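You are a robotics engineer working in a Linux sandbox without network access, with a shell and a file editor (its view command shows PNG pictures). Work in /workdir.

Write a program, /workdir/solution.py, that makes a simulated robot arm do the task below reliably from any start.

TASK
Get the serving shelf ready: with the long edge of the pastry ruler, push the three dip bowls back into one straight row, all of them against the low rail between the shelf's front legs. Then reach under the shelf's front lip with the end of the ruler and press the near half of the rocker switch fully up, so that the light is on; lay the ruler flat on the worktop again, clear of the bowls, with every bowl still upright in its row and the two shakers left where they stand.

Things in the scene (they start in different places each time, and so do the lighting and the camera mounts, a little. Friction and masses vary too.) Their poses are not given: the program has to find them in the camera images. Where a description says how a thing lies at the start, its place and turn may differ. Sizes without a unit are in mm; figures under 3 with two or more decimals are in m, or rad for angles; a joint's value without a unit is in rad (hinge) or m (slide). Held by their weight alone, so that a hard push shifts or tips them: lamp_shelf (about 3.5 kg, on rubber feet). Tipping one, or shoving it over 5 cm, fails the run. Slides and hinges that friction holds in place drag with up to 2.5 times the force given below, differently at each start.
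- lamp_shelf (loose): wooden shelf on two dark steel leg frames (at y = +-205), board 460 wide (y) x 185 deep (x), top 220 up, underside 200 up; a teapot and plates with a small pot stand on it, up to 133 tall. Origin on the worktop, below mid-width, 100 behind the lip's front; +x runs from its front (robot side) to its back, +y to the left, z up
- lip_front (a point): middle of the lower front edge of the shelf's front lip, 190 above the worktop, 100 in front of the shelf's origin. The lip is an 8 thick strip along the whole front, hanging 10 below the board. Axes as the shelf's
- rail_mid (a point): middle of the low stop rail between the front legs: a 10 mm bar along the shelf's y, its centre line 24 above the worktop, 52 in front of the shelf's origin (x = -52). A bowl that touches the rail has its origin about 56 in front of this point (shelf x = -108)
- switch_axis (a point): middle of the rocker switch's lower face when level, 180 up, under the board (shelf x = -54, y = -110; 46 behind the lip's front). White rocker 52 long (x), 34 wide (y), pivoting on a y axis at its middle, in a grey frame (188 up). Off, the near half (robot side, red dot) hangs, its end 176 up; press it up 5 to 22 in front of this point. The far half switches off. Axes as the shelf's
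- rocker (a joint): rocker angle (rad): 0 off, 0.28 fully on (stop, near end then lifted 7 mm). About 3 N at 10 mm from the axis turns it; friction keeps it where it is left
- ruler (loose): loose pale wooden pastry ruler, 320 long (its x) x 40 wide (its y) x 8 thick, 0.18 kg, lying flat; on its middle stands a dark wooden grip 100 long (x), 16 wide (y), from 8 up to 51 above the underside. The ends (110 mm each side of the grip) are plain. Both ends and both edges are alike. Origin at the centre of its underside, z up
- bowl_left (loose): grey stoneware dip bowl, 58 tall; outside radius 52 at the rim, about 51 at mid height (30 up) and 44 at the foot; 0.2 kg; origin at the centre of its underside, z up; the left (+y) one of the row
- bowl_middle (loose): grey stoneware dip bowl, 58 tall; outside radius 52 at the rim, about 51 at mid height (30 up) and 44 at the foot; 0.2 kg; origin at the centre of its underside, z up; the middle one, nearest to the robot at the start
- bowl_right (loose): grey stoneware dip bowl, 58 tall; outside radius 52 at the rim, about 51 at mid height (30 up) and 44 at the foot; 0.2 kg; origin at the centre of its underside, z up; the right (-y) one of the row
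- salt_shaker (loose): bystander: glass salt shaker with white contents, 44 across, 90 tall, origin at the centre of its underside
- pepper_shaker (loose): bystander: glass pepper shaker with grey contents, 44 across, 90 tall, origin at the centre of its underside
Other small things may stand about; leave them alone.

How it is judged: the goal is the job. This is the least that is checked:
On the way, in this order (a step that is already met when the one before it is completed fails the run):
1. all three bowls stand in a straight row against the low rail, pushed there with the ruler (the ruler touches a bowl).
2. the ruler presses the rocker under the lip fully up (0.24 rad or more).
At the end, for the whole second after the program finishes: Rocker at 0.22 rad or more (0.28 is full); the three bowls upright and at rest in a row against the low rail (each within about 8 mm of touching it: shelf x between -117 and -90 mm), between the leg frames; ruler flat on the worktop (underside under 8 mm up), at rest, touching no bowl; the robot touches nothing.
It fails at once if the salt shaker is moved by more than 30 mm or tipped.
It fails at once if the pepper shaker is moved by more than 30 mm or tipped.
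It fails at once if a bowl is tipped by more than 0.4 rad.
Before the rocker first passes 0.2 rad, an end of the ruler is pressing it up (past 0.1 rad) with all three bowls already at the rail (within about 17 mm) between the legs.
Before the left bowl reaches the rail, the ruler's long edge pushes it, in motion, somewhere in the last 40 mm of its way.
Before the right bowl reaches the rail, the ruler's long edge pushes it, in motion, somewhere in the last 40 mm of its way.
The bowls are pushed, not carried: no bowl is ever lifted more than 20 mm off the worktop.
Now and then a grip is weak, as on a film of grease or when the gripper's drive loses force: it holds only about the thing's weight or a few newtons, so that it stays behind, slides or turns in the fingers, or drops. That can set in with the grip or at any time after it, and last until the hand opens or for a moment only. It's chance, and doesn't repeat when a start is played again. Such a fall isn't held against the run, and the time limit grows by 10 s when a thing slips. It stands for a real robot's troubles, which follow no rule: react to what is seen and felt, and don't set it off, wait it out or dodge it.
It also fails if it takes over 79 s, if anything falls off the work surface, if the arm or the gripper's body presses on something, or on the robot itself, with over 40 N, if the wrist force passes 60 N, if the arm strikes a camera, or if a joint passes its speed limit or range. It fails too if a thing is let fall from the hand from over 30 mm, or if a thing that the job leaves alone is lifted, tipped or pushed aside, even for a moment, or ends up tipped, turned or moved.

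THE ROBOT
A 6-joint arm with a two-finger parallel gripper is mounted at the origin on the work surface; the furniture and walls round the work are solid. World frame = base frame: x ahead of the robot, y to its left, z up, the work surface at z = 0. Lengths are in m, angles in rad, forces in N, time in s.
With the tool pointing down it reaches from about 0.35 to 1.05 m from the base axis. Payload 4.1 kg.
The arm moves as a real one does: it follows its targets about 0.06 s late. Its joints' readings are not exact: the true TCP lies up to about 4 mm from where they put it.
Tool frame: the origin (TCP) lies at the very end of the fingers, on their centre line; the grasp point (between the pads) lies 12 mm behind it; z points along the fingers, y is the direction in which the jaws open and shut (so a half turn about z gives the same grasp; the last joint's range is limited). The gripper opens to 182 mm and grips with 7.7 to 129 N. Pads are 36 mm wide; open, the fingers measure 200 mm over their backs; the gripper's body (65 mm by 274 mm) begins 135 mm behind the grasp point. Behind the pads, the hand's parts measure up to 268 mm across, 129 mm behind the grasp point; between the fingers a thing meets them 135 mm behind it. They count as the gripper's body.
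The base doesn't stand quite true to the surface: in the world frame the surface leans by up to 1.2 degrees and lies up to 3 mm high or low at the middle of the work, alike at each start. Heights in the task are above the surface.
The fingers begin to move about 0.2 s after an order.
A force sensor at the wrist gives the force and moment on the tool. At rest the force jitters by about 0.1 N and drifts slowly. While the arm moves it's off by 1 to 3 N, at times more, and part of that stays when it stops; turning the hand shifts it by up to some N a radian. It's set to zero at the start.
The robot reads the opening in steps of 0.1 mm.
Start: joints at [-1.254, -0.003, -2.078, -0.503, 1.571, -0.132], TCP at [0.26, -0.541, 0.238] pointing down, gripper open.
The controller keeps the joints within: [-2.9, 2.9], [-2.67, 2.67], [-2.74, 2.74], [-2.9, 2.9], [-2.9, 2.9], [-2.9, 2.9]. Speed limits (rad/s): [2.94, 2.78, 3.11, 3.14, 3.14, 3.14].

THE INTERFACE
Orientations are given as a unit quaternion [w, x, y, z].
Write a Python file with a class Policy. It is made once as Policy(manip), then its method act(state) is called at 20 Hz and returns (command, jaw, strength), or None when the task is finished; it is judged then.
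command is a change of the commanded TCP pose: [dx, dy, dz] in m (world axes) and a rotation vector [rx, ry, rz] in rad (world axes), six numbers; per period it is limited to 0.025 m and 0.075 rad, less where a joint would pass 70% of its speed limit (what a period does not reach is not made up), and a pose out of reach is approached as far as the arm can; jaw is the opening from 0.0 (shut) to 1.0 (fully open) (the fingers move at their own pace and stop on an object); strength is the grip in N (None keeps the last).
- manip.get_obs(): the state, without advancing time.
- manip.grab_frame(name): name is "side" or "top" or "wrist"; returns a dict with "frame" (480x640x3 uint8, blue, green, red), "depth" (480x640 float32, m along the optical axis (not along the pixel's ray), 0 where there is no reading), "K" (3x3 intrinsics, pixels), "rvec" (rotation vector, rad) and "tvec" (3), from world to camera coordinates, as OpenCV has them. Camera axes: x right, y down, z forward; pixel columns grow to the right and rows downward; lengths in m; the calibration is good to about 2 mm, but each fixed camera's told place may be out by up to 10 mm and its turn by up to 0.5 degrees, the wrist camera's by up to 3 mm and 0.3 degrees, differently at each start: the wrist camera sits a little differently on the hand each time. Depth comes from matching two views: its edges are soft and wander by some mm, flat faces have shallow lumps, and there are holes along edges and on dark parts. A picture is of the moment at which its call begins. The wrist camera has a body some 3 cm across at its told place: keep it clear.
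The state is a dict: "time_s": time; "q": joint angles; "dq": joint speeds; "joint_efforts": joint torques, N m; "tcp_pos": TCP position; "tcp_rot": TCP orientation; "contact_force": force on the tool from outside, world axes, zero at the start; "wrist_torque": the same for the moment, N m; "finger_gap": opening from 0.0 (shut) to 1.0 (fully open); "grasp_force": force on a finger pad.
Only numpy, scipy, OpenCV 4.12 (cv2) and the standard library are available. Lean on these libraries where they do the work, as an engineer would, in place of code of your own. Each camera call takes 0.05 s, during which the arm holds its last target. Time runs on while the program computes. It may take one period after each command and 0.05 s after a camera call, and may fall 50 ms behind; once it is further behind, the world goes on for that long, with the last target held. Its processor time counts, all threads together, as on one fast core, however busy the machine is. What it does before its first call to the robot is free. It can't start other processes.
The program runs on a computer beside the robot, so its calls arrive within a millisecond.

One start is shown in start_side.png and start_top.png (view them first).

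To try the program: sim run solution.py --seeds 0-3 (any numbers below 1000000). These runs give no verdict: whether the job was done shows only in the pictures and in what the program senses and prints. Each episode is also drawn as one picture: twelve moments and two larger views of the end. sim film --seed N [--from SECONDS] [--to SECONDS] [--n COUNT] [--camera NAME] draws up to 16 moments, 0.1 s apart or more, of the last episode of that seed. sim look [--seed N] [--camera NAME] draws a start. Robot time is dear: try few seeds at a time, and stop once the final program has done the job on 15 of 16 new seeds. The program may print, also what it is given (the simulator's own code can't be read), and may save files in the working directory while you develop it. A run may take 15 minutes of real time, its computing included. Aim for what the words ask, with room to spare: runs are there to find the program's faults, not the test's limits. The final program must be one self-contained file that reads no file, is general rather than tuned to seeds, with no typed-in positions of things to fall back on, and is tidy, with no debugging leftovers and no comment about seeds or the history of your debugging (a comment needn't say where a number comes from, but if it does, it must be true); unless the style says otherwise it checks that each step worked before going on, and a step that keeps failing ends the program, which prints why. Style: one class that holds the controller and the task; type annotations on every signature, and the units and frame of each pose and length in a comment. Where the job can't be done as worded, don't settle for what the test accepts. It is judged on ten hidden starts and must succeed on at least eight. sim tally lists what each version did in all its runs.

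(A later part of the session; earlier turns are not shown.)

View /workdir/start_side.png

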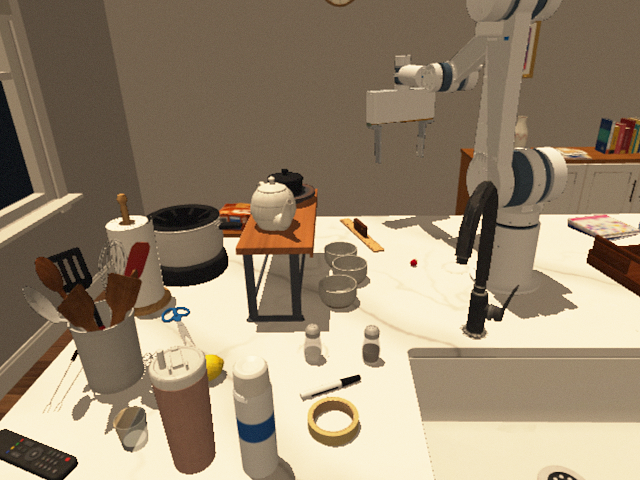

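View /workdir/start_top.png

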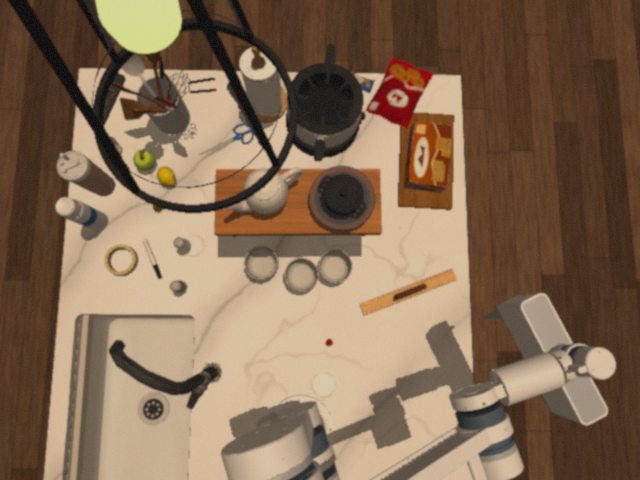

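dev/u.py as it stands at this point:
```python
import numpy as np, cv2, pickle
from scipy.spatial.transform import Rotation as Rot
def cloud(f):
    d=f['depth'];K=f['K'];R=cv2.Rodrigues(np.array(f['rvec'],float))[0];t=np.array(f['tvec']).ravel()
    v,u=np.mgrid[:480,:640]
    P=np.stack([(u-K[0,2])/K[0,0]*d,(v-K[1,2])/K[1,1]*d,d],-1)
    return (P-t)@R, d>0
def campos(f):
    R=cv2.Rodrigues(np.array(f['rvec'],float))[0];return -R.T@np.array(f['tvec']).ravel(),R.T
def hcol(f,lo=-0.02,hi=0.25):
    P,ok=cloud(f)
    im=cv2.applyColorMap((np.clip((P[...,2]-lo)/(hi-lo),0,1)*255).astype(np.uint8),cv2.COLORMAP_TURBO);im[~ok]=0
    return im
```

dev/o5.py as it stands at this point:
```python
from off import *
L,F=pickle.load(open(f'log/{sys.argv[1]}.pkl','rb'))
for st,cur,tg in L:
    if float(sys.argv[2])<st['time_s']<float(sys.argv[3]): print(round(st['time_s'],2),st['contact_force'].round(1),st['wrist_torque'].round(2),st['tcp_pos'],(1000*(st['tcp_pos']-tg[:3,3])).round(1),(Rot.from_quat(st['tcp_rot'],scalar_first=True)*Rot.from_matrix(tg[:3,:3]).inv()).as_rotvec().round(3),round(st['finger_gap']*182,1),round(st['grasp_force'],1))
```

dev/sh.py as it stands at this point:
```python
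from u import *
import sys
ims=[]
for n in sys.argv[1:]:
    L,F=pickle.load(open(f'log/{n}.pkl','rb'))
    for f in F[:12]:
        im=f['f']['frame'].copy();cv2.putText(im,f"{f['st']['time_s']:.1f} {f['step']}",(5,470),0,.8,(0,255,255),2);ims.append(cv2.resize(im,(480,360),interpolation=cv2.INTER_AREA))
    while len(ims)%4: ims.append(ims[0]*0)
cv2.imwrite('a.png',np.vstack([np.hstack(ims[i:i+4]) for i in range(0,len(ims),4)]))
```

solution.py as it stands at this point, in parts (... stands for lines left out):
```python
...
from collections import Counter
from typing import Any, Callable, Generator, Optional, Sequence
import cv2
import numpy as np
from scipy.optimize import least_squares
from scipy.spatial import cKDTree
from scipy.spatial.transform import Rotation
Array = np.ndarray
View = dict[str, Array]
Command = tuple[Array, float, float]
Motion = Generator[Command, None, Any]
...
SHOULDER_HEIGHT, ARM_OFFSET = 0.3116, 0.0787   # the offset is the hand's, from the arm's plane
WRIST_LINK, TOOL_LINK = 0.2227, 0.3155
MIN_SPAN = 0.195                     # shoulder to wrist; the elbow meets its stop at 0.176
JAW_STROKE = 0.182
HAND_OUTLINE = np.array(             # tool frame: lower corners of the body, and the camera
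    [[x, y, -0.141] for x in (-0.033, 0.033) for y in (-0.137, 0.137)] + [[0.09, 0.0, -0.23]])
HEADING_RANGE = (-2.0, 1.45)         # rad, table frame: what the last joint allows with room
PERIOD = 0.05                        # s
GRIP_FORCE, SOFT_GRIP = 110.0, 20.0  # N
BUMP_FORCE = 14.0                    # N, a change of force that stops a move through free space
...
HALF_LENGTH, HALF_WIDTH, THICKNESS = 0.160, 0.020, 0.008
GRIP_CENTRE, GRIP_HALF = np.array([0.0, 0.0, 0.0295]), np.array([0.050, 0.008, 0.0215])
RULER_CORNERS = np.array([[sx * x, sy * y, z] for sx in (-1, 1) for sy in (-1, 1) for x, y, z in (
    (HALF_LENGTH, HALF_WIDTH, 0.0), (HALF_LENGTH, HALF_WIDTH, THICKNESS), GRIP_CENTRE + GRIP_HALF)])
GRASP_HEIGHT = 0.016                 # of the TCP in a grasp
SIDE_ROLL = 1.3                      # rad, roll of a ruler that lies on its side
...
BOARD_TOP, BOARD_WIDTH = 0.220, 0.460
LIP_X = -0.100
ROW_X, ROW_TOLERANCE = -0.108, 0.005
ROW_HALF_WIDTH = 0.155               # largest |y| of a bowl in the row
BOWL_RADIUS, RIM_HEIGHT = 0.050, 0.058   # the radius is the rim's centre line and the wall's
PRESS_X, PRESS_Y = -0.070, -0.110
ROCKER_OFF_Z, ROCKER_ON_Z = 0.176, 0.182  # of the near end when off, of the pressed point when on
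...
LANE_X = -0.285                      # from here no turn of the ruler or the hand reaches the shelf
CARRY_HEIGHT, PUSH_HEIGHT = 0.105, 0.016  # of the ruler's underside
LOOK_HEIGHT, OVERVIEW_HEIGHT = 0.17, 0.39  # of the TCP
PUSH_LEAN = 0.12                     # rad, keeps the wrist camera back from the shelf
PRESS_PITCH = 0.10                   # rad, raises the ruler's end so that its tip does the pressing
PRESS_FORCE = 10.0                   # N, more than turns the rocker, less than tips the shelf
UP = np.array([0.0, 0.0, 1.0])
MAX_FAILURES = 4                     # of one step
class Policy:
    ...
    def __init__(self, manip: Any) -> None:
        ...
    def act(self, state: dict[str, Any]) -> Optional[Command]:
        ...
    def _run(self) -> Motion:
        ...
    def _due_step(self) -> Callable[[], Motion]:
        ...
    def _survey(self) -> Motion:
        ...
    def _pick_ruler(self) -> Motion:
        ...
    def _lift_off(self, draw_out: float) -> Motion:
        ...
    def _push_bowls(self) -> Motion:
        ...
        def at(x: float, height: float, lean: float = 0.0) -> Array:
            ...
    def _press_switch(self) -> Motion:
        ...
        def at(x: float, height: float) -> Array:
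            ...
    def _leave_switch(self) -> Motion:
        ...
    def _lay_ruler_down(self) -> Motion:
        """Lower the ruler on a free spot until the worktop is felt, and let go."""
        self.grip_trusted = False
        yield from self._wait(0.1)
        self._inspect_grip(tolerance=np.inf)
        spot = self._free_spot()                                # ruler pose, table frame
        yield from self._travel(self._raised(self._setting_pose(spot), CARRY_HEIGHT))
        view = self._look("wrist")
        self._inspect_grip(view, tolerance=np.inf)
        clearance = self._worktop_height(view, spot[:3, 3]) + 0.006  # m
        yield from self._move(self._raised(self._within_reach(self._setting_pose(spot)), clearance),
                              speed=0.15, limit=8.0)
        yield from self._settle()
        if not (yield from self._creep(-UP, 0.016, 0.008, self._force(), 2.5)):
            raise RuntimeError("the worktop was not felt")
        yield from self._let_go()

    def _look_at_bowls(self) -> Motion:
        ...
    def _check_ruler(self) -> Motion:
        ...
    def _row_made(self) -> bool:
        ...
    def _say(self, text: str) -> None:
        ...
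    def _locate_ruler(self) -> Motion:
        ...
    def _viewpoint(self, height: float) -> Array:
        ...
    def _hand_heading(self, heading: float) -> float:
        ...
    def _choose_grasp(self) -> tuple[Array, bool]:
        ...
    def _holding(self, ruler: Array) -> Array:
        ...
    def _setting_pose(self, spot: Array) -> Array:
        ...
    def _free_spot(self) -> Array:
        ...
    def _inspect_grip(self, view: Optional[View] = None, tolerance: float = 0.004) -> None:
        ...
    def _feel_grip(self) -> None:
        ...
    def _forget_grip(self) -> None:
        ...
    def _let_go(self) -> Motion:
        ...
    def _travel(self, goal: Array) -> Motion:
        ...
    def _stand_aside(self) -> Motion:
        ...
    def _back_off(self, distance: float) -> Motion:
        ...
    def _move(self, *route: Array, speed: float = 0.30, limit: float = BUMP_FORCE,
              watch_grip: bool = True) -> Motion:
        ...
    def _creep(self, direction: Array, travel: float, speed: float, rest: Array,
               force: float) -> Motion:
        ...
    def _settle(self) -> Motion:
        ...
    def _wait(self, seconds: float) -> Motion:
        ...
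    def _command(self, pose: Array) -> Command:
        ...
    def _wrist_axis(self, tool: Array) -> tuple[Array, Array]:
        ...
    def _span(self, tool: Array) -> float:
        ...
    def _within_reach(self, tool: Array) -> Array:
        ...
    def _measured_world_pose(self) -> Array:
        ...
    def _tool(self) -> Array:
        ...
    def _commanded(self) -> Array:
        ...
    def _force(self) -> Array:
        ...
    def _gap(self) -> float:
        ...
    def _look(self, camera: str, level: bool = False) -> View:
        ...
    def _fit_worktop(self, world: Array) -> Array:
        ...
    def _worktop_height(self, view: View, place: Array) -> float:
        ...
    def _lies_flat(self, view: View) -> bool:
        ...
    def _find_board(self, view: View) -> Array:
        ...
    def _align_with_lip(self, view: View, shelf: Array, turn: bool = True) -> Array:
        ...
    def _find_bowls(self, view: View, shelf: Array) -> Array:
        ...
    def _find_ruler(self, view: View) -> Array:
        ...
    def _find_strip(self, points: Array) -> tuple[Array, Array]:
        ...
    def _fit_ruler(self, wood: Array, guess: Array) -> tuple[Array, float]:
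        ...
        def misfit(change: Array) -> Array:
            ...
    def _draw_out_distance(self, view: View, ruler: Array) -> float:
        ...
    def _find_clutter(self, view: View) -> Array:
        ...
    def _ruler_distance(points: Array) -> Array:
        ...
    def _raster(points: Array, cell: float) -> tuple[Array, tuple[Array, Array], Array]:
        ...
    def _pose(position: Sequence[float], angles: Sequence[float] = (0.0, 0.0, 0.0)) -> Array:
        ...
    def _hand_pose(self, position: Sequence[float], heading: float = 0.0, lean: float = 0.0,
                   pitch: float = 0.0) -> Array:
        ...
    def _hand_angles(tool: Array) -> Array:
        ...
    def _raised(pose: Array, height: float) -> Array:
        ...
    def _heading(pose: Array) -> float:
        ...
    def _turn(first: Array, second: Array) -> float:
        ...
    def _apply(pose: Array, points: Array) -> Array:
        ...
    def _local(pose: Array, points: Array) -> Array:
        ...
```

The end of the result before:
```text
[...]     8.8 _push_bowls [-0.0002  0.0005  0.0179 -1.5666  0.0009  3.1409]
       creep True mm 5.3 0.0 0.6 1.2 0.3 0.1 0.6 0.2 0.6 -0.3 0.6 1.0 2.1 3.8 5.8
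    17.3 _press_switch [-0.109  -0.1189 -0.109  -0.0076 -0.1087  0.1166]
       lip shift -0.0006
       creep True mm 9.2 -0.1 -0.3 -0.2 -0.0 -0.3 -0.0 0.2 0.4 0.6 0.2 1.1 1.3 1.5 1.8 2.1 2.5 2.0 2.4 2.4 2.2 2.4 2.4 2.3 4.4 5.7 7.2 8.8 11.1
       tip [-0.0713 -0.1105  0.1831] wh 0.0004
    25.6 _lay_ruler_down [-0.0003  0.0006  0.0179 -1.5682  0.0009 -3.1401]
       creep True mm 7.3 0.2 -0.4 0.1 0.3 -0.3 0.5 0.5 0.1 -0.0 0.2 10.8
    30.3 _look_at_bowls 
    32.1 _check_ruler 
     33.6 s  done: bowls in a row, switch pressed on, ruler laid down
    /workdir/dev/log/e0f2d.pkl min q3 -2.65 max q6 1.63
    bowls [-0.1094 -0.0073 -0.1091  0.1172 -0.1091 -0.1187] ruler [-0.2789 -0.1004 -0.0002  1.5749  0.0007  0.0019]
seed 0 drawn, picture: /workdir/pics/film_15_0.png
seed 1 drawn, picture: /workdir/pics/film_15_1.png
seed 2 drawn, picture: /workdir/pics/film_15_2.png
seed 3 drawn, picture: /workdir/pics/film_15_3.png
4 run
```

```bash
cd /workdir; sed -i 's/spot\[:3, 3\]) + 0.006  # m/spot[:3, 3]) + 0.005  # m/; s/_creep(-UP, 0.016, 0.008, self._force(), 2.5)/_creep(-UP, 0.014, 0.005, self._force(), 2.5)/' solution.py
cat > dev/inj.sh <<'E'
# name seed step delay [again]
cd /workdir; cat solution.py dev/tail.py > dev/t_$1.py
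cat >> dev/t_$1.py <<X
    def fault(s,r):
        t=s.state['time_s']
        if '$5'=='again' and s.light_on and not hasattr(s,'ag'): s.ag=1; s.pend=1
        if s.cur=='$3' and s.inj is None: s.inj=t+$4
        if s.inj is not None and s.inj<=t<s.inj+0.3: return r[0],0.108/0.182,r[2]
        return r
X
if [ "$5" = again ]; then cat >> dev/t_$1.py <<X
    def _press_switch(s):
        yield from super()._press_switch()
        yield from super()._press_switch()
X
fi
sim run dev/t_$1.py --seeds $2 > dev/out_$1.txt 2>&1
E
bash dev/inj.sh a 4 _press_switch 5; bash dev/inj.sh b 5 _push_bowls 1.5 again;  bash dev/inj.sh c 6 _push_bowls 5.3; bash dev/inj.sh d 7 _press_switch 1.2; cat dev/out_[abcd].txt
```

```text
seed 4: ran (66.1 s, 0.15 s of it while the program computed)
  peaks (forces smoothed over 0.04 s; joint_speed as a share of its limit): {'wrist_N': 13.21, 'joint_speed': 0.52}
  printed:
    0.0 _survey 
    2.9 _pick_ruler ('shelf', array([ 0.7747,  0.0074, -0.0948]), 'bowls', array([-0.16 , -0.113, -0.153,  0.117, -0.197,  0.002]), 'ruler', array([ 0.5544, -0.406 ,  2.9431]))
       draw out 0.056
    10.5 _push_bowls [ 0.0008  0.0008  0.0162 -1.5726 -0.0019 -3.1361]
       creep True mm 4.8 0.0 0.3 1.0 0.2 -0.1 1.0 1.8 1.0 2.4 3.4 4.5 5.9
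    19.1 _press_switch [-0.1088  0.1159 -0.1089 -0.0004 -0.1094 -0.11  ]
       lip shift -0.0021
       tip [-0.0719 -0.1099  0.1782] wh -0.0006
     25.8 s  press switch: the grip lost its force
    25.8 _lay_ruler_down [ 0.0009  0.0006  0.0162 -1.5722 -0.0022 -3.136 ]
     25.9 s  lay ruler down: the ruler dropped
    25.9 _look_at_bowls 
    28.1 _pick_ruler ('shelf', array([ 0.7747,  0.0074, -0.0948]), 'bowls', array([-0.109,  0.116, -0.109,  0.   , -0.11 , -0.11 ]), 'ruler', array([ 0.4813, -0.0737, -0.0959]))
     34.6 s  pick ruler: the ruler lay awkwardly and has to be laid down anew
    34.6 _lay_ruler_down [ 0.0068 -0.0001  0.0155 -0.      0.2287  3.134 ]
       creep True mm 5.7 0.0 -0.4 0.1 -0.1 -0.4 -0.6 0.0 0.5 0.3 -0.0 0.6 0.1 0.7 6.3
    40.1 _look_at_bowls 
    42.9 _pick_ruler ('shelf', array([ 0.7747,  0.0074, -0.0948]), 'bowls', array([-0.109,  0.   , -0.11 , -0.11 , -0.109,  0.116]), 'ruler', array([ 0.505 , -0.0876,  1.4778]))
    47.6 _press_switch [-0.1092  0.     -0.1104 -0.1103 -0.109   0.1162]
       lip shift -0.0021
       creep True mm 9.0 0.0 -0.1 -0.1 0.5 -0.1 -0.4 -0.3 -0.2 -0.4 -0.1 -0.1 1.7 2.5 2.4 2.9 4.3 4.4 4.5 4.5 4.4 4.6 4.7 4.7 4.8 6.8 9.2 10.5
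       tip [-0.0724 -0.1109  0.183 ] wh -0.0005
    56.3 _lay_ruler_down [ 0.0012  0.0007  0.0164 -1.568  -0.0007 -3.1367]
       creep True mm 6.0 0.0 -0.4 0.1 -0.1 0.2 0.2 0.2 -0.0 0.2 0.1 0.5 0.3 0.2 0.2 4.5
    61.3 _look_at_bowls 
    63.2 _check_ruler 
     64.7 s  done: bowls in a row, switch pressed on, ruler laid down
    /workdir/dev/log/8a3e5.pkl min q3 -2.57 max q6 2.19
    bowls [-0.1103 -0.1103 -0.1091  0.     -0.1091  0.1163] ruler [-0.2797 -0.1002 -0.0009  1.573  -0.0004 -0.0025]
seed 4 drawn, picture: /workdir/pics/film_16_4.png
1 run
seed 5: ran (53.06 s, 0.31 s of it while the program computed)
  peaks (forces smoothed over 0.04 s; joint_speed as a share of its limit): {'wrist_N': 14.77, 'joint_speed': 0.54}
  printed:
    0.0 _survey 
    3.2 _pick_ruler ('shelf', array([ 0.691 ,  0.1523, -0.0517]), 'bowls', array([-0.16 , -0.111, -0.173,  0.116, -0.214,  0.009]), 'ruler', array([ 0.5345, -0.3618,  2.9506]))
       draw out 0.026
    11.0 _push_bowls [-0.      0.0014  0.016  -1.5649 -0.002  -3.1394]
     12.7 s  push bowls: the grip lost its force
    12.7 _lay_ruler_down [-0.      0.0014  0.016  -1.5649 -0.002  -3.1394]
     12.8 s  lay ruler down: there is no free spot for the ruler
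    12.8 _lay_ruler_down [ 0.0237 -0.0045  0.0855 -1.4857  0.0009 -1.5628]
     13.0 s  lay ruler down: there is no free spot for the ruler
    13.0 _lay_ruler_down [ 0.0477 -0.0056  0.0958 -1.5508  0.0042 -1.5612]
     13.1 s  lay ruler down: the ruler dropped
    13.1 _pick_ruler ('shelf', array([ 0.691 ,  0.1523, -0.0517]), 'bowls', array([-0.16 , -0.111, -0.173,  0.116, -0.214,  0.009]), 'ruler', array([ 0.4037, -0.1737,  2.5652]))
       draw out -0.038
    18.9 _push_bowls [-0.0009  0.0015  0.0196 -1.568   0.0004  3.1388]
       creep True mm 4.6 0.0 0.1 -0.1 0.0 0.4 0.5 0.5 3.1 2.3 3.8 4.8 6.3
    27.6 _press_switch [-0.1094 -0.1114 -0.1092  0.1139 -0.109   0.0057]
       lip shift -0.0034
       creep True mm 8.9 0.0 -0.1 0.1 0.0 0.1 -0.1 0.0 -0.0 -0.4 -0.1 0.4 0.2 0.3 1.9 2.4 2.9 3.3 3.1 3.5 3.5 3.3 3.5 3.6 3.0 6.0 7.2 8.9 11.0
       tip [-0.074  -0.1105  0.183 ] wh -0.0004
       lip shift -0.0034
       creep True mm 9.3 0.0 -0.1 0.0 0.0 -0.4 -0.1 -0.6 -0.4 -0.3 -0.6 -0.2 -0.1 -0.4 -0.2 -0.5 -0.3 -0.1 -0.3 -0.3 -0.3 -0.6 -0.1 -0.2 0.6 1.5 3.0 4.4 6.6 8.9 11.6
       tip [-0.0744 -0.1103  0.1832] wh -0.0005
    42.9 _lay_ruler_down [-0.001   0.0016  0.0196 -1.568   0.0005  3.1411]
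       creep True mm 7.3 0.0 -0.1 0.0 0.4 0.3 -0.1 -0.2 0.1 0.1 0.1 -0.0 -0.1 0.2 0.1 5.2
    48.0 _look_at_bowls 
    50.0 _check_ruler 
     51.6 s  done: bowls in a row, switch pressed on, ruler laid down
    /workdir/dev/log/7c7e4.pkl min q3 -2.689 max q6 2.24
    bowls [-0.1099 -0.1112 -0.1094  0.1143 -0.1094  0.0063] ruler [-0.2594 -0.1204 -0.0005  1.5706  0.0012 -0.0012]
seed 5 drawn, picture: /workdir/pics/film_17_5.png
1 run
seed 6: ran (54.77 s, 0.17 s of it while the program computed)
  peaks (forces smoothed over 0.04 s; joint_speed as a share of its limit): {'wrist_N': 12.88, 'joint_speed': 0.45}
  printed:
    0.0 _survey 
    3.1 _pick_ruler ('shelf', array([ 0.6971,  0.1249, -0.025 ]), 'bowls', array([-0.14 ,  0.123, -0.175, -0.11 , -0.202, -0.008]), 'ruler', array([ 0.3267, -0.3403,  1.7058]))
    9.2 _push_bowls [-0.0001  0.0013  0.0171 -1.5705 -0.0003  3.1394]
     15.2 s  push bowls: the grip lost its force
    15.2 _lay_ruler_down [-0.0002  0.0014  0.0171 -1.5688 -0.0003  3.1411]
       creep True mm 7.1 -0.5 0.1 0.1 0.2 0.3 0.1 -0.0 -0.1 0.3 0.4 0.2 0.2 0.2 3.9
    21.0 _look_at_bowls 
    23.6 _pick_ruler ('shelf', array([ 0.6971,  0.1249, -0.025 ]), 'bowls', array([-0.146, -0.111, -0.14 ,  0.121, -0.146, -0.008]), 'ruler', array([ 0.4291, -0.2092,  1.5461]))
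    28.9 _push_bowls [ 0.      0.0014  0.017  -1.5737 -0.0001  3.1399]
       creep True mm 7.0 0.5 0.6 0.7 0.5 0.2 0.7 1.2 1.8 2.5 3.1 4.8 6.2
    36.5 _press_switch [-0.1082  0.1204 -0.109  -0.0085 -0.109  -0.1122]
       lip shift -0.0011
       creep True mm 9.4 0.3 0.6 0.5 0.5 0.3 0.5 0.4 0.5 0.3 0.3 0.3 1.7 2.4 2.9 3.0 3.6 4.0 4.1 4.1 4.4 4.3 4.0 4.5 4.3 5.6 7.3 8.6 10.6
       tip [-0.0715 -0.1098  0.1835] wh 0.001
    44.9 _lay_ruler_down [-0.0001  0.0014  0.017  -1.5727 -0.     -3.1415]
       creep True mm 7.2 0.4 0.4 -0.2 0.3 0.0 -0.1 0.1 -0.4 -0.1 -0.2 -0.1 -0.2 -0.1 4.2
    49.9 _look_at_bowls 
    51.8 _check_ruler 
     53.4 s  done: bowls in a row, switch pressed on, ruler laid down
    /workdir/dev/log/17a53.pkl min q3 -2.691 max q6 1.47
    bowls [-0.1098 -0.1121 -0.1087  0.1208 -0.1093 -0.008 ] ruler [-0.2595 -0.0998  0.0003  1.5701  0.0004  0.0005]
seed 6 drawn, picture: /workdir/pics/film_18_6.png
1 run
seed 7: ran (85.27 s, 0.22 s of it while the program computed)
  peaks (forces smoothed over 0.04 s; joint_speed as a share of its limit): {'wrist_N': 37.26, 'joint_speed': 0.58}
  printed:
    0.0 _survey 
    3.1 _pick_ruler ('shelf', array([ 0.6917,  0.0824, -0.061 ]), 'bowls', array([-0.166, -0.12 , -0.165,  0.128, -0.199,  0.   ]), 'ruler', array([ 0.5963, -0.3407,  2.5698]))
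       draw out 0.076
    11.4 _push_bowls [ 0.0004 -0.0001  0.0161 -1.5735  0.0002 -3.1402]
       creep False mm 15.7 0.0 0.5 1.0 -0.1 0.3 0.7 0.5 0.9 -0.3 0.5 0.6 0.8 1.0 1.2 1.1 0.7 1.1 1.0 1.4 1.4 1.6 1.3 1.2 1.8 1.5 1.3 1.5 1.5 1.7 1.8 1.5 1.0 0.6
     22.3 s  push bowls: the ruler slipped by 13 mm
    22.3 _lay_ruler_down [-0.0112  0.0002  0.0162 -1.5789  0.0006 -2.9663]
       creep True mm 10.0 0.0 -0.2 0.2 -0.1 0.6 -0.2 -0.3 0.7 -0.2 0.2 0.1 0.1 0.0 0.3 0.1 0.1 0.2 0.0 0.2 0.4 1.9 7.7
    28.5 _look_at_bowls 
    31.2 _pick_ruler ('shelf', array([ 0.6917,  0.0824, -0.061 ]), 'bowls', array([-0.109, -0.118, -0.109,  0.126, -0.109,  0.003]), 'ruler', array([ 0.4172, -0.2214,  1.5099]))
    36.5 _press_switch [-0.1091 -0.1179 -0.1088  0.1256 -0.1089  0.0027]
     38.0 s  press switch: the grip lost its force
    38.0 _lay_ruler_down [-0.0042  0.0003  0.0203 -1.5651  0.      3.1397]
     38.3 s  lay ruler down: the ruler dropped
    38.3 _look_at_bowls 
    40.5 _pick_ruler ('shelf', array([ 0.6917,  0.0824, -0.061 ]), 'bowls', array([-0.109,  0.126, -0.109,  0.003, -0.109, -0.118]), 'ruler', array([ 0.3841, -0.1177,  0.7563]))
       draw out -0.032
       creep True mm 6.8 0.0 1.6 1.5 0.9 26.4
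     46.7 s  pick ruler: an unexpected contact of 9 N
    46.7 _look_at_bowls 
    49.0 _pick_ruler ('shelf', array([ 0.6917,  0.0824, -0.061 ]), 'bowls', array([-0.109, -0.118, -0.109,  0.126, -0.109,  0.003]), 'ruler', array([ 0.3802, -0.1449,  0.757 ]))
       draw out -0.041
       creep True mm 0.2 0.0 24.9
     54.8 s  pick ruler: an unexpected contact of 8 N
    54.8 _pick_ruler ('shelf', array([ 0.6917,  0.0824, -0.061 ]), 'bowls', array([-0.109, -0.118, -0.109,  0.126, -0.109,  0.003]), 'ruler', array([ 0.3603, -0.1587,  0.754 ]))
       creep True mm 0.0 3.4
     59.7 s  pick ruler: the grip lost its force
    59.7 _look_at_bowls 
    62.0 _pick_ruler ('shelf', array([ 0.6917,  0.0824, -0.061 ]), 'bowls', array([-0.109, -0.118, -0.109,  0.126, -0.109,  0.003]), 'ruler', array([ 0.3635, -0.1574,  0.76  ]))
    67.0 _press_switch [-0.1086 -0.1181 -0.1087  0.1258 -0.1088  0.0028]
       lip shift 0.0009
       creep True mm 12.2 0.0 -0.3 -0.2 0.2 0.1 0.0 -0.0 0.3 -0.2 -0.0 0.2 0.0 0.2 0.2 0.2 0.1 0.3 0.2 0.1 1.1 1.7 2.0 2.3 2.7 2.7 2.6 2.4 2.8 2.6 2.4 2.5 4.2 5.3 6.7 8.1 10.1
       tip [-0.0703 -0.1072  0.1837] wh 0.0003
    76.0 _lay_ruler_down [ 0.0035  0.0001  0.0151 -1.5734 -0.0014  3.0457]
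    /workdir/dev/log/45577.pkl min q3 -2.734 max q6 1.82
    bowls [-0.1086 -0.1181 -0.1087  0.1258 -0.1088  0.0028] ruler [-0.311  -0.2582  0.0004  0.8204 -0.002  -0.0005]
       creep True mm 3.6 0.7 0.3 0.3 0.7 0.3 0.1 0.1 -0.0 8.6
    80.5 _look_at_bowls 
    82.3 _check_ruler 
     83.8 s  done: bowls in a row, switch pressed on, ruler laid down
    /workdir/dev/log/3ef9d.pkl min q3 -2.734 max q6 1.82
    bowls [-0.1086  0.1257 -0.1089  0.003  -0.1087 -0.1181] ruler [-0.2799 -0.0976 -0.0001  1.5729 -0.0004  0.0015]
seed 7 drawn, picture: /workdir/pics/film_19_7.png
1 run
```

View /workdir/pics/film_16_4.png

```bash
cd /workdir/dev; cat > sh.py <<'E'
from u import *
import sys
ims=[]
for a in sys.argv[1:]:
    n,t0,t1=a.split(':')
    L,F=pickle.load(open(f'log/{n}.pkl','rb'))
    for f in F:
        if not float(t0)<=f['st']['time_s']<=float(t1): continue
        im=f['f']['frame'].copy();cv2.putText(im,f"{n} {f['st']['time_s']:.1f} {f['step']}",(5,470),0,.8,(0,255,255),2);ims.append(cv2.resize(im,(480,360),interpolation=cv2.INTER_AREA))
while len(ims)%4: ims.append(ims[0]*0)
cv2.imwrite('a.png',np.vstack([np.hstack(ims[i:i+4]) for i in range(0,len(ims),4)]))
E
python3 sh.py 8a3e5:26:42 7c7e4:12:19 3ef9d:39:68; python3 o5.py 3ef9d 15.5 21.2 | awk 'NR%3==0'; echo; python3 o5.py 3ef9d 44 46.3
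```

View /workdir/dev/a.png

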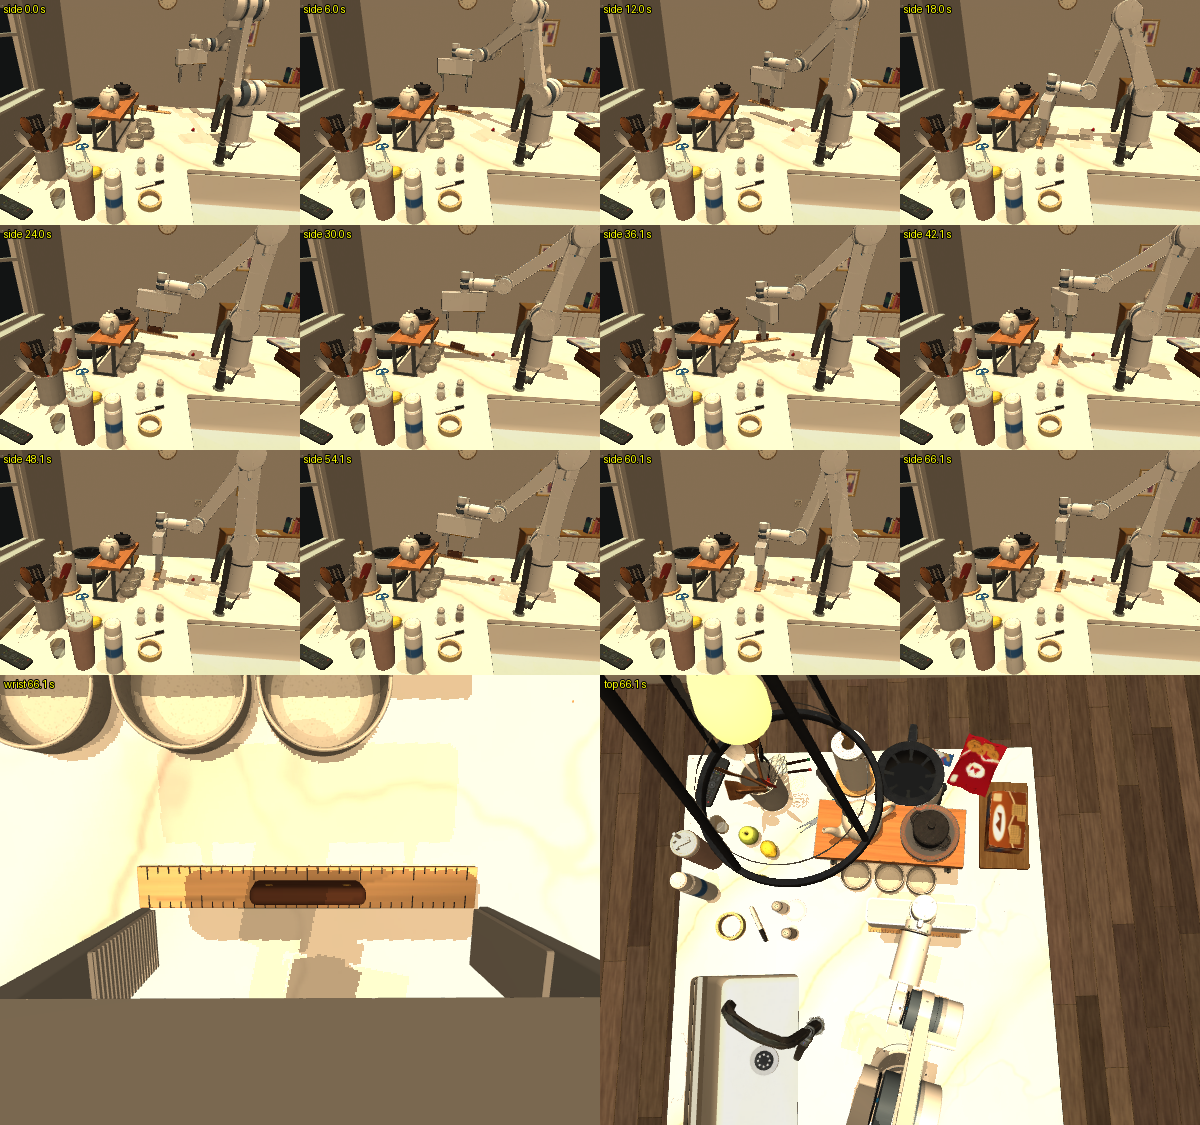

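```text
15.61 [-0.4  0.3 -2. ] [ 0.02 -0.02  0.02] [0.4098 0.104  0.037 ] [ 2.8 -0.   0.7] [ 0.001 -0.002 -0.   ] 99.6 62.3
15.76 [-0.5  0.1 -1.9] [0.01 0.02 0.  ] [0.4081 0.1039 0.0366] [ 0.5 -0.1  0.4] [ 0.001 -0.    -0.   ] 99.6 62.3
15.91 [-0.4  0.4 -2. ] [-0.01  0.05  0.01] [0.4093 0.1034 0.0378] [-3.7 -0.2  1.5] [-0.     0.002 -0.   ] 99.6 62.3
16.06 [-1.9 -0.4 -1.9] [0.03 0.17 0.  ] [0.4119 0.1033 0.0372] [-9.9  0.2  0.9] [-0.     0.007 -0.   ] 99.6 62.3
16.21 [-0.4 -0.5 -2.6] [0.01 0.07 0.01] [0.4207 0.1035 0.0359] [-10.    0.9  -0.4] [-0.     0.011 -0.   ] 99.6 62.3
16.36 [-1.1  0.3 -3. ] [0.02 0.2  0.01] [0.4317 0.1038 0.0364] [-7.8  1.8  0.1] [0.    0.009 0.003] 99.6 62.3
16.51 [-0.8  0.7 -1.2] [ 0.02  0.24 -0.  ] [0.4411 0.104  0.0368] [-7.3  2.5  0.4] [0.    0.008 0.005] 99.6 62.3
16.66 [-0.4  0.8 -0.8] [0.04 0.28 0.  ] [0.4505 0.1026 0.037 ] [-6.8  1.7  0.6] [0.    0.007 0.004] 99.6 62.3
16.81 [-0.8  0.5 -1.7] [ 0.04  0.55 -0.  ] [0.4596 0.101  0.037 ] [-6.6  0.6  0.5] [0.    0.008 0.001] 99.6 62.3
16.96 [-1.8  0.3 -1.9] [0.04 0.56 0.01] [0.4687 0.0999 0.0371] [-6.3  0.1  0.6] [0.    0.007 0.   ] 99.6 62.3
17.11 [-1.2  0.9 -2.5] [0.03 0.59 0.01] [0.4777 0.0993 0.0372] [-6.2 -0.   0.7] [ 0.     0.007 -0.   ] 99.6 62.3
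17.26 [-1.5 -0.2 -2. ] [ 0.04  0.62 -0.  ] [0.4866 0.0987 0.0372] [-6.1 -0.1  0.7] [ 0.     0.007 -0.   ] 99.6 62.3
17.41 [-1.9  0.1 -1.9] [ 0.05  0.64 -0.  ] [0.4955 0.0982 0.0373] [-5.5 -0.1  0.7] [ 0.     0.006 -0.   ] 99.6 62.3
17.56 [-1.2  0.5 -2.4] [0.05 0.55 0.01] [0.503  0.0977 0.0372] [-1.5 -0.4  0.5] [-0.     0.001 -0.   ] 99.6 62.3
17.71 [-1.6  0.3 -2.1] [0.05 0.69 0.  ] [0.5048 0.0975 0.037 ] [-0.2 -0.5  0.3] [-0.    -0.001 -0.   ] 99.6 62.3
17.86 [-2.1  0.2 -2.3] [ 0.05  0.7  -0.  ] [0.5049 0.0976 0.037 ] [-0.9 -0.4  0.4] [-0.    -0.001 -0.   ] 99.6 62.3
18.01 [-1.3  0.1 -1.7] [ 0.06  0.66 -0.  ] [0.5068 0.0976 0.038 ] [ 0.3 -0.3  1.4] [-0.    -0.004  0.   ] 99.6 62.3
18.16 [-1.9  0.4 -2.3] [ 0.04  0.69 -0.  ] [0.5081 0.0977 0.0387] [ 0.8 -0.2  2. ] [-0.    -0.005  0.   ] 99.6 62.3
18.31 [-1.7 -0.1 -1.8] [ 0.05  0.69 -0.  ] [0.509  0.0977 0.0388] [ 0.9 -0.1  2.1] [-0.    -0.006  0.001] 99.6 62.3
18.46 [-0.9  0.1 -2.2] [0.02 0.36 0.01] [0.5094 0.0978 0.0383] [0.6 0.  1.7] [-0.    -0.005  0.001] 99.6 62.3
18.61 [-1.2  0.1 -1.9] [0.07 0.59 0.04] [0.5097 0.0969 0.0378] [ 0.2 -0.8  1.2] [-0.    -0.003 -0.001] 99.6 62.3
18.76 [-2.   0.1 -1.8] [0.05 0.7  0.01] [0.5101 0.0968 0.0375] [-0.2 -0.9  0.8] [-0.    -0.002 -0.001] 99.6 62.3
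18.91 [-2.7 -0.  -1.5] [0.04 0.84 0.05] [0.5107 0.0968 0.0374] [-0.3 -0.8  0.7] [-0.    -0.002 -0.001] 99.6 62.3
19.06 [-2.3  0.1 -2. ] [ 0.05  0.84 -0.01] [0.5114 0.0969 0.0374] [-0.4 -0.7  0.7] [-0.    -0.001 -0.001] 99.6 62.3
19.21 [-2.2  0.2 -2.2] [0.05 0.85 0.01] [0.5122 0.0969 0.0374] [-0.3 -0.6  0.7] [-0.001 -0.001  0.   ] 99.6 62.3
19.36 [-2.1  0.5 -1.7] [0.06 0.86 0.02] [0.513  0.097  0.0374] [-0.3 -0.5  0.7] [-0.001 -0.001  0.   ] 99.6 62.3
19.51 [-2.6  0.6 -2. ] [0.06 0.86 0.01] [0.5137 0.097  0.0374] [-0.4 -0.4  0.7] [-0.001 -0.001  0.   ] 99.6 62.3
19.66 [-2.8  0.2 -1.9] [0.05 0.89 0.03] [0.5144 0.097  0.0374] [-0.4 -0.4  0.7] [-0.001 -0.001  0.   ] 99.6 62.3
19.81 [-2.6  0.3 -1.8] [0.06 0.89 0.02] [0.5151 0.0971 0.0374] [-0.4 -0.3  0.7] [-0.001 -0.001 -0.   ] 99.6 62.3
19.96 [-3.   0.3 -1.8] [ 0.03  0.89 -0.01] [0.5158 0.0971 0.0374] [-0.5 -0.2  0.7] [-0.001 -0.001  0.001] 99.6 62.3
20.11 [-2.6  0.5 -1.4] [0.05 0.89 0.01] [0.5166 0.0971 0.0374] [-0.5 -0.1  0.7] [-0.001 -0.001  0.001] 99.6 62.3
20.26 [-2.6  1.2 -1.6] [0.15 0.91 0.03] [0.5173 0.0972 0.0374] [-0.5 -0.1  0.7] [-0.001 -0.001  0.001] 99.6 62.3
20.41 [-2.7  0.7 -1.9] [0.15 0.89 0.05] [0.5182 0.0963 0.0374] [-0.3 -0.9  0.7] [-0.001 -0.001 -0.001] 99.6 62.3
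20.56 [-3.   0.3 -1.3] [0.05 0.92 0.02] [0.519  0.0962 0.0374] [-0.3 -0.9  0.7] [-0.001 -0.001 -0.001] 99.6 62.3
20.71 [-2.5  0.1 -2.3] [0.04 0.78 0.03] [0.5197 0.0963 0.0374] [-0.3 -0.8  0.7] [-0.001 -0.001 -0.001] 99.6 62.3
20.86 [-1.8  0.5 -2.1] [0.03 0.74 0.01] [0.5205 0.0963 0.0374] [ 0.1 -0.8  0.7] [-0.001 -0.001 -0.   ] 99.6 62.3
21.01 [-1.9  0.4 -2.2] [0.03 0.74 0.  ] [0.5207 0.0963 0.0374] [ 6.2 -1.1  0.8] [-0.001 -0.001 -0.   ] 99.6 62.3
21.16 [ 1.4  0.3 -2.1] [ 0.04  0.12 -0.  ] [0.5156 0.0961 0.0363] [14.  -2.2 -0.3] [-0.001  0.001 -0.   ] 99.6 62.3

44.01 [-0.7  0.4 -1.1] [-0.03 -0.01 -0.  ] [ 0.4057 -0.1249  0.0303] [ 6.4 -1.1  8.8] [ 0.001 -0.001  0.001] 124.0 0.0
44.06 [-0.2 -0.  -0.6] [-0.03 -0.01  0.01] [ 0.4051 -0.1246  0.0278] [ 5.7 -0.8  6.4] [0.002 0.001 0.001] 124.0 0.0
44.11 [-0.1 -0.2 -0.9] [-0.02  0.    0.01] [ 0.4046 -0.1243  0.0263] [ 5.2 -0.5  4.9] [0.002 0.002 0.001] 124.0 0.0
44.16 [-0.1  0.1 -0.5] [-0.02 -0.   -0.  ] [ 0.4044 -0.1242  0.0259] [ 5.1 -0.4  4.5] [0.003 0.003 0.001] 124.0 0.0
44.21 [-0.3  0.2  0.1] [-0.02 -0.    0.  ] [ 0.4045 -0.1243  0.026 ] [ 5.1 -0.5  4.6] [0.002 0.002 0.001] 124.0 0.0
44.26 [ 0.2 -0.   0.1] [-0.03 -0.03  0.01] [ 0.4045 -0.1243  0.026 ] [ 5.2 -0.5  4.6] [0.002 0.002 0.001] 124.0 0.0
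44.31 [ 0.  -0.1  0.1] [-0.03 -0.02  0.  ] [ 0.4045 -0.1242  0.026 ] [ 5.1 -0.5  4.6] [0.002 0.002 0.001] 124.0 0.0
44.36 [-0.1 -0.   0.4] [-0.02 -0.03 -0.01] [ 0.4045 -0.1242  0.026 ] [ 5.1 -0.4  4.6] [0.002 0.002 0.001] 118.6 0.0
44.41 [-1.9 -0.9  1.1] [-0.53  0.73  0.02] [ 0.4043 -0.1243  0.0259] [ 4.9 -0.5  4.5] [0.002 0.002 0.001] 108.5 2.3
44.46 [ 0.7  0.2 -0.1] [-0.28  0.12  0.03] [ 0.4043 -0.1241  0.0259] [ 5.  -0.3  4.5] [0.003 0.002 0.001] 99.8 19.8
44.51 [ 0.2 -0.   1.8] [-0.29  0.25  0.  ] [ 0.4043 -0.1241  0.0259] [ 4.9 -0.3  4.5] [0.003 0.002 0.001] 99.8 20.0
44.56 [ 0.2 -0.1  1.6] [-0.3   0.23  0.01] [ 0.4043 -0.1241  0.0259] [ 4.9 -0.3  4.4] [0.003 0.002 0.001] 99.8 20.0
44.61 [ 0.  -0.2  1.8] [-0.29  0.21  0.  ] [ 0.4043 -0.1241  0.0259] [ 4.9 -0.3  4.3] [0.003 0.002 0.001] 99.8 20.0
44.66 [ 0.2 -0.2  1.8] [-0.3   0.22  0.01] [ 0.4043 -0.1241  0.0259] [ 4.9 -0.3  4.1] [0.003 0.002 0.001] 99.8 20.0
44.71 [ 0.  -0.   1.6] [-0.3   0.22  0.01] [ 0.4043 -0.1241  0.0259] [ 4.9 -0.3  3.8] [0.003 0.002 0.001] 99.8 20.0
44.76 [-0.1 -0.1  1.7] [-0.3   0.22  0.03] [ 0.4043 -0.1241  0.0259] [ 4.9 -0.3  3.6] [0.003 0.002 0.001] 99.8 20.0
44.81 [ 0.1 -0.1  2. ] [-0.3   0.22  0.01] [ 0.4044 -0.1241  0.0259] [ 5.  -0.3  3.5] [0.003 0.002 0.001] 99.8 20.0
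44.86 [ 0.2 -0.1  1.8] [-0.31  0.23  0.  ] [ 0.4043 -0.1241  0.0259] [ 4.9 -0.3  3.5] [0.003 0.002 0.001] 99.8 20.0
44.91 [0.3 0.1 1.6] [-0.3   0.22  0.01] [ 0.4043 -0.1241  0.0259] [ 5.1 -0.2  3.5] [0.003 0.002 0.001] 99.8 20.0
44.96 [-0.   0.6 -0.8] [-0.06  0.07 -0.02] [ 0.4043 -0.1241  0.0259] [5.5 0.1 3.5] [0.003 0.002 0.001] 99.8 20.0
45.01 [-0.1  0.4 -2.3] [-0.03 -0.05  0.  ] [ 0.4043 -0.1246  0.0261] [6.5 0.6 3.7] [0.002 0.002 0.001] 99.8 20.0
45.06 [ 0.1  0.3 -1.5] [-0.04 -0.12 -0.01] [ 0.4042 -0.1252  0.0264] [8.  1.5 4. ] [0.002 0.001 0.001] 99.8 20.0
45.11 [ 0.5  0.3 -1.8] [ 0.02 -0.09 -0.  ] [ 0.4034 -0.126   0.0265] [9.3 2.8 4.2] [0.002 0.001 0.001] 99.8 20.0
45.16 [ 0.8  0.4 -2.1] [ 0.02 -0.08  0.  ] [ 0.4018 -0.1272  0.0265] [10.2  4.   4.1] [0.002 0.001 0.001] 99.8 20.0
45.21 [ 0.8  0.6 -2. ] [-0.02 -0.07 -0.  ] [ 0.3995 -0.129   0.0264] [10.6  4.7  4.1] [0.003 0.002 0.001] 99.8 20.0
45.26 [ 0.3  0.5 -1. ] [-0.01 -0.06  0.01] [ 0.3967 -0.131   0.0262] [10.3  5.2  3.9] [0.003 0.003 0.001] 99.8 20.0
45.31 [-0.2  0.9 -1.3] [-0.03 -0.04  0.01] [ 0.3937 -0.1334  0.0261] [10.   5.3  3.8] [0.004 0.003 0.001] 99.8 20.0
45.36 [-0.3  1.1  1. ] [-0.19  0.09 -0.  ] [ 0.3907 -0.1358  0.0259] [9.4 5.3 3.6] [0.005 0.004 0.   ] 99.8 20.0
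45.41 [0.5 1.2 5.2] [-0.19  0.1   0.01] [ 0.388  -0.1382  0.0259] [8.9 4.9 3.6] [ 0.005  0.005 -0.   ] 99.8 20.0
45.46 [1.  0.2 7.4] [-0.23  0.14 -0.  ] [ 0.3854 -0.1406  0.0259] [8.  4.  3.6] [ 0.006  0.005 -0.   ] 99.8 20.0
45.51 [1.2 1.  8.5] [-0.22  0.13 -0.01] [ 0.3831 -0.1428  0.0259] [6.7 2.8 3.6] [ 0.006  0.005 -0.001] 99.8 20.0
45.56 [ 1.   0.6 10.2] [-0.18  0.08 -0.01] [ 0.3813 -0.1445  0.0259] [-0.2 -0.2 -3. ] [ 0. -0.  0.] 99.8 20.0
45.61 [ 3.6 -5.2  1.8] [-0.69 -0.59 -0.02] [ 0.3801 -0.1455  0.026 ] [-1.5 -1.1 -2.8] [ 0.001  0.001 -0.001] 99.8 20.0
45.66 [-1.3  1.4 -4.6] [ 0.41  0.14 -0.01] [ 0.3776 -0.1435  0.0262] [-4.   0.9 -2.7] [ 0.008  0.011 -0.001] 99.8 20.0
45.71 [-0.1 -1.3 -1.6] [-0.03 -0.02  0.01] [ 0.3788 -0.1442  0.0293] [-2.7  0.1  0.4] [ 0.008  0.01  -0.001] 99.8 20.0
45.76 [ 0.9 -0.5 -0.4] [-0.13 -0.17 -0.  ] [ 0.3811 -0.1457  0.032 ] [-0.4 -1.3  3.1] [ 0.004  0.004 -0.004] 99.8 20.0
45.81 [-0.5 -0.1 -2.1] [-0.08 -0.02 -0.01] [ 0.3819 -0.1462  0.0326] [ 0.4 -1.9  4.7] [ 0.004  0.003 -0.005] 99.8 20.0
45.86 [ 0.2 -0.  -0.8] [-0.07 -0.07 -0.  ] [ 0.3824 -0.1465  0.0328] [ 0.8 -2.1  6. ] [ 0.003  0.003 -0.005] 99.8 20.0
45.91 [ 0.8 -0.7 -0.5] [-0.11 -0.11 -0.  ] [ 0.3825 -0.1466  0.0324] [ 0.9 -2.2  6.5] [ 0.004  0.004 -0.006] 99.8 20.0
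45.96 [-0.9  0.4 -2.5] [-0.    0.05 -0.01] [ 0.3821 -0.1461  0.0309] [ 0.5 -1.8  6. ] [ 0.006  0.007 -0.006] 99.8 20.0
46.01 [-0.3  0.7 -0.6] [-0.08 -0.03 -0.01] [ 0.3825 -0.1459  0.0297] [ 0.9 -1.5  5.8] [ 0.006  0.007 -0.005] 99.8 20.0
46.06 [ 0.4  0.  -1.6] [-0.08 -0.07 -0.  ] [ 0.3831 -0.1456  0.0285] [ 1.5 -1.2  5.6] [ 0.006  0.007 -0.004] 99.8 20.0
46.11 [ 0.   0.5 -1.2] [-0.05 -0.07 -0.01] [ 0.3836 -0.1453  0.0273] [ 2.1 -0.9  5.5] [ 0.005  0.006 -0.003] 99.8 20.0
46.16 [ 0.1  0.4 -1.9] [-0.05 -0.05  0.01] [ 0.3841 -0.145   0.0262] [ 2.5 -0.7  5.4] [ 0.005  0.006 -0.002] 99.8 20.0
46.21 [-5.7  1.5 24.3] [0.06 2.11 0.03] [ 0.3851 -0.1453  0.0258] [ 3.5 -0.9  5. ] [ 0.004  0.004 -0.001] 99.8 20.0
46.26 [-7.5  1.6 34.8] [0.68 2.66 0.07] [ 0.3865 -0.1459  0.0258] [ 4.9 -1.5  4.9] [ 0.002  0.001 -0.001] 99.8 20.0
```

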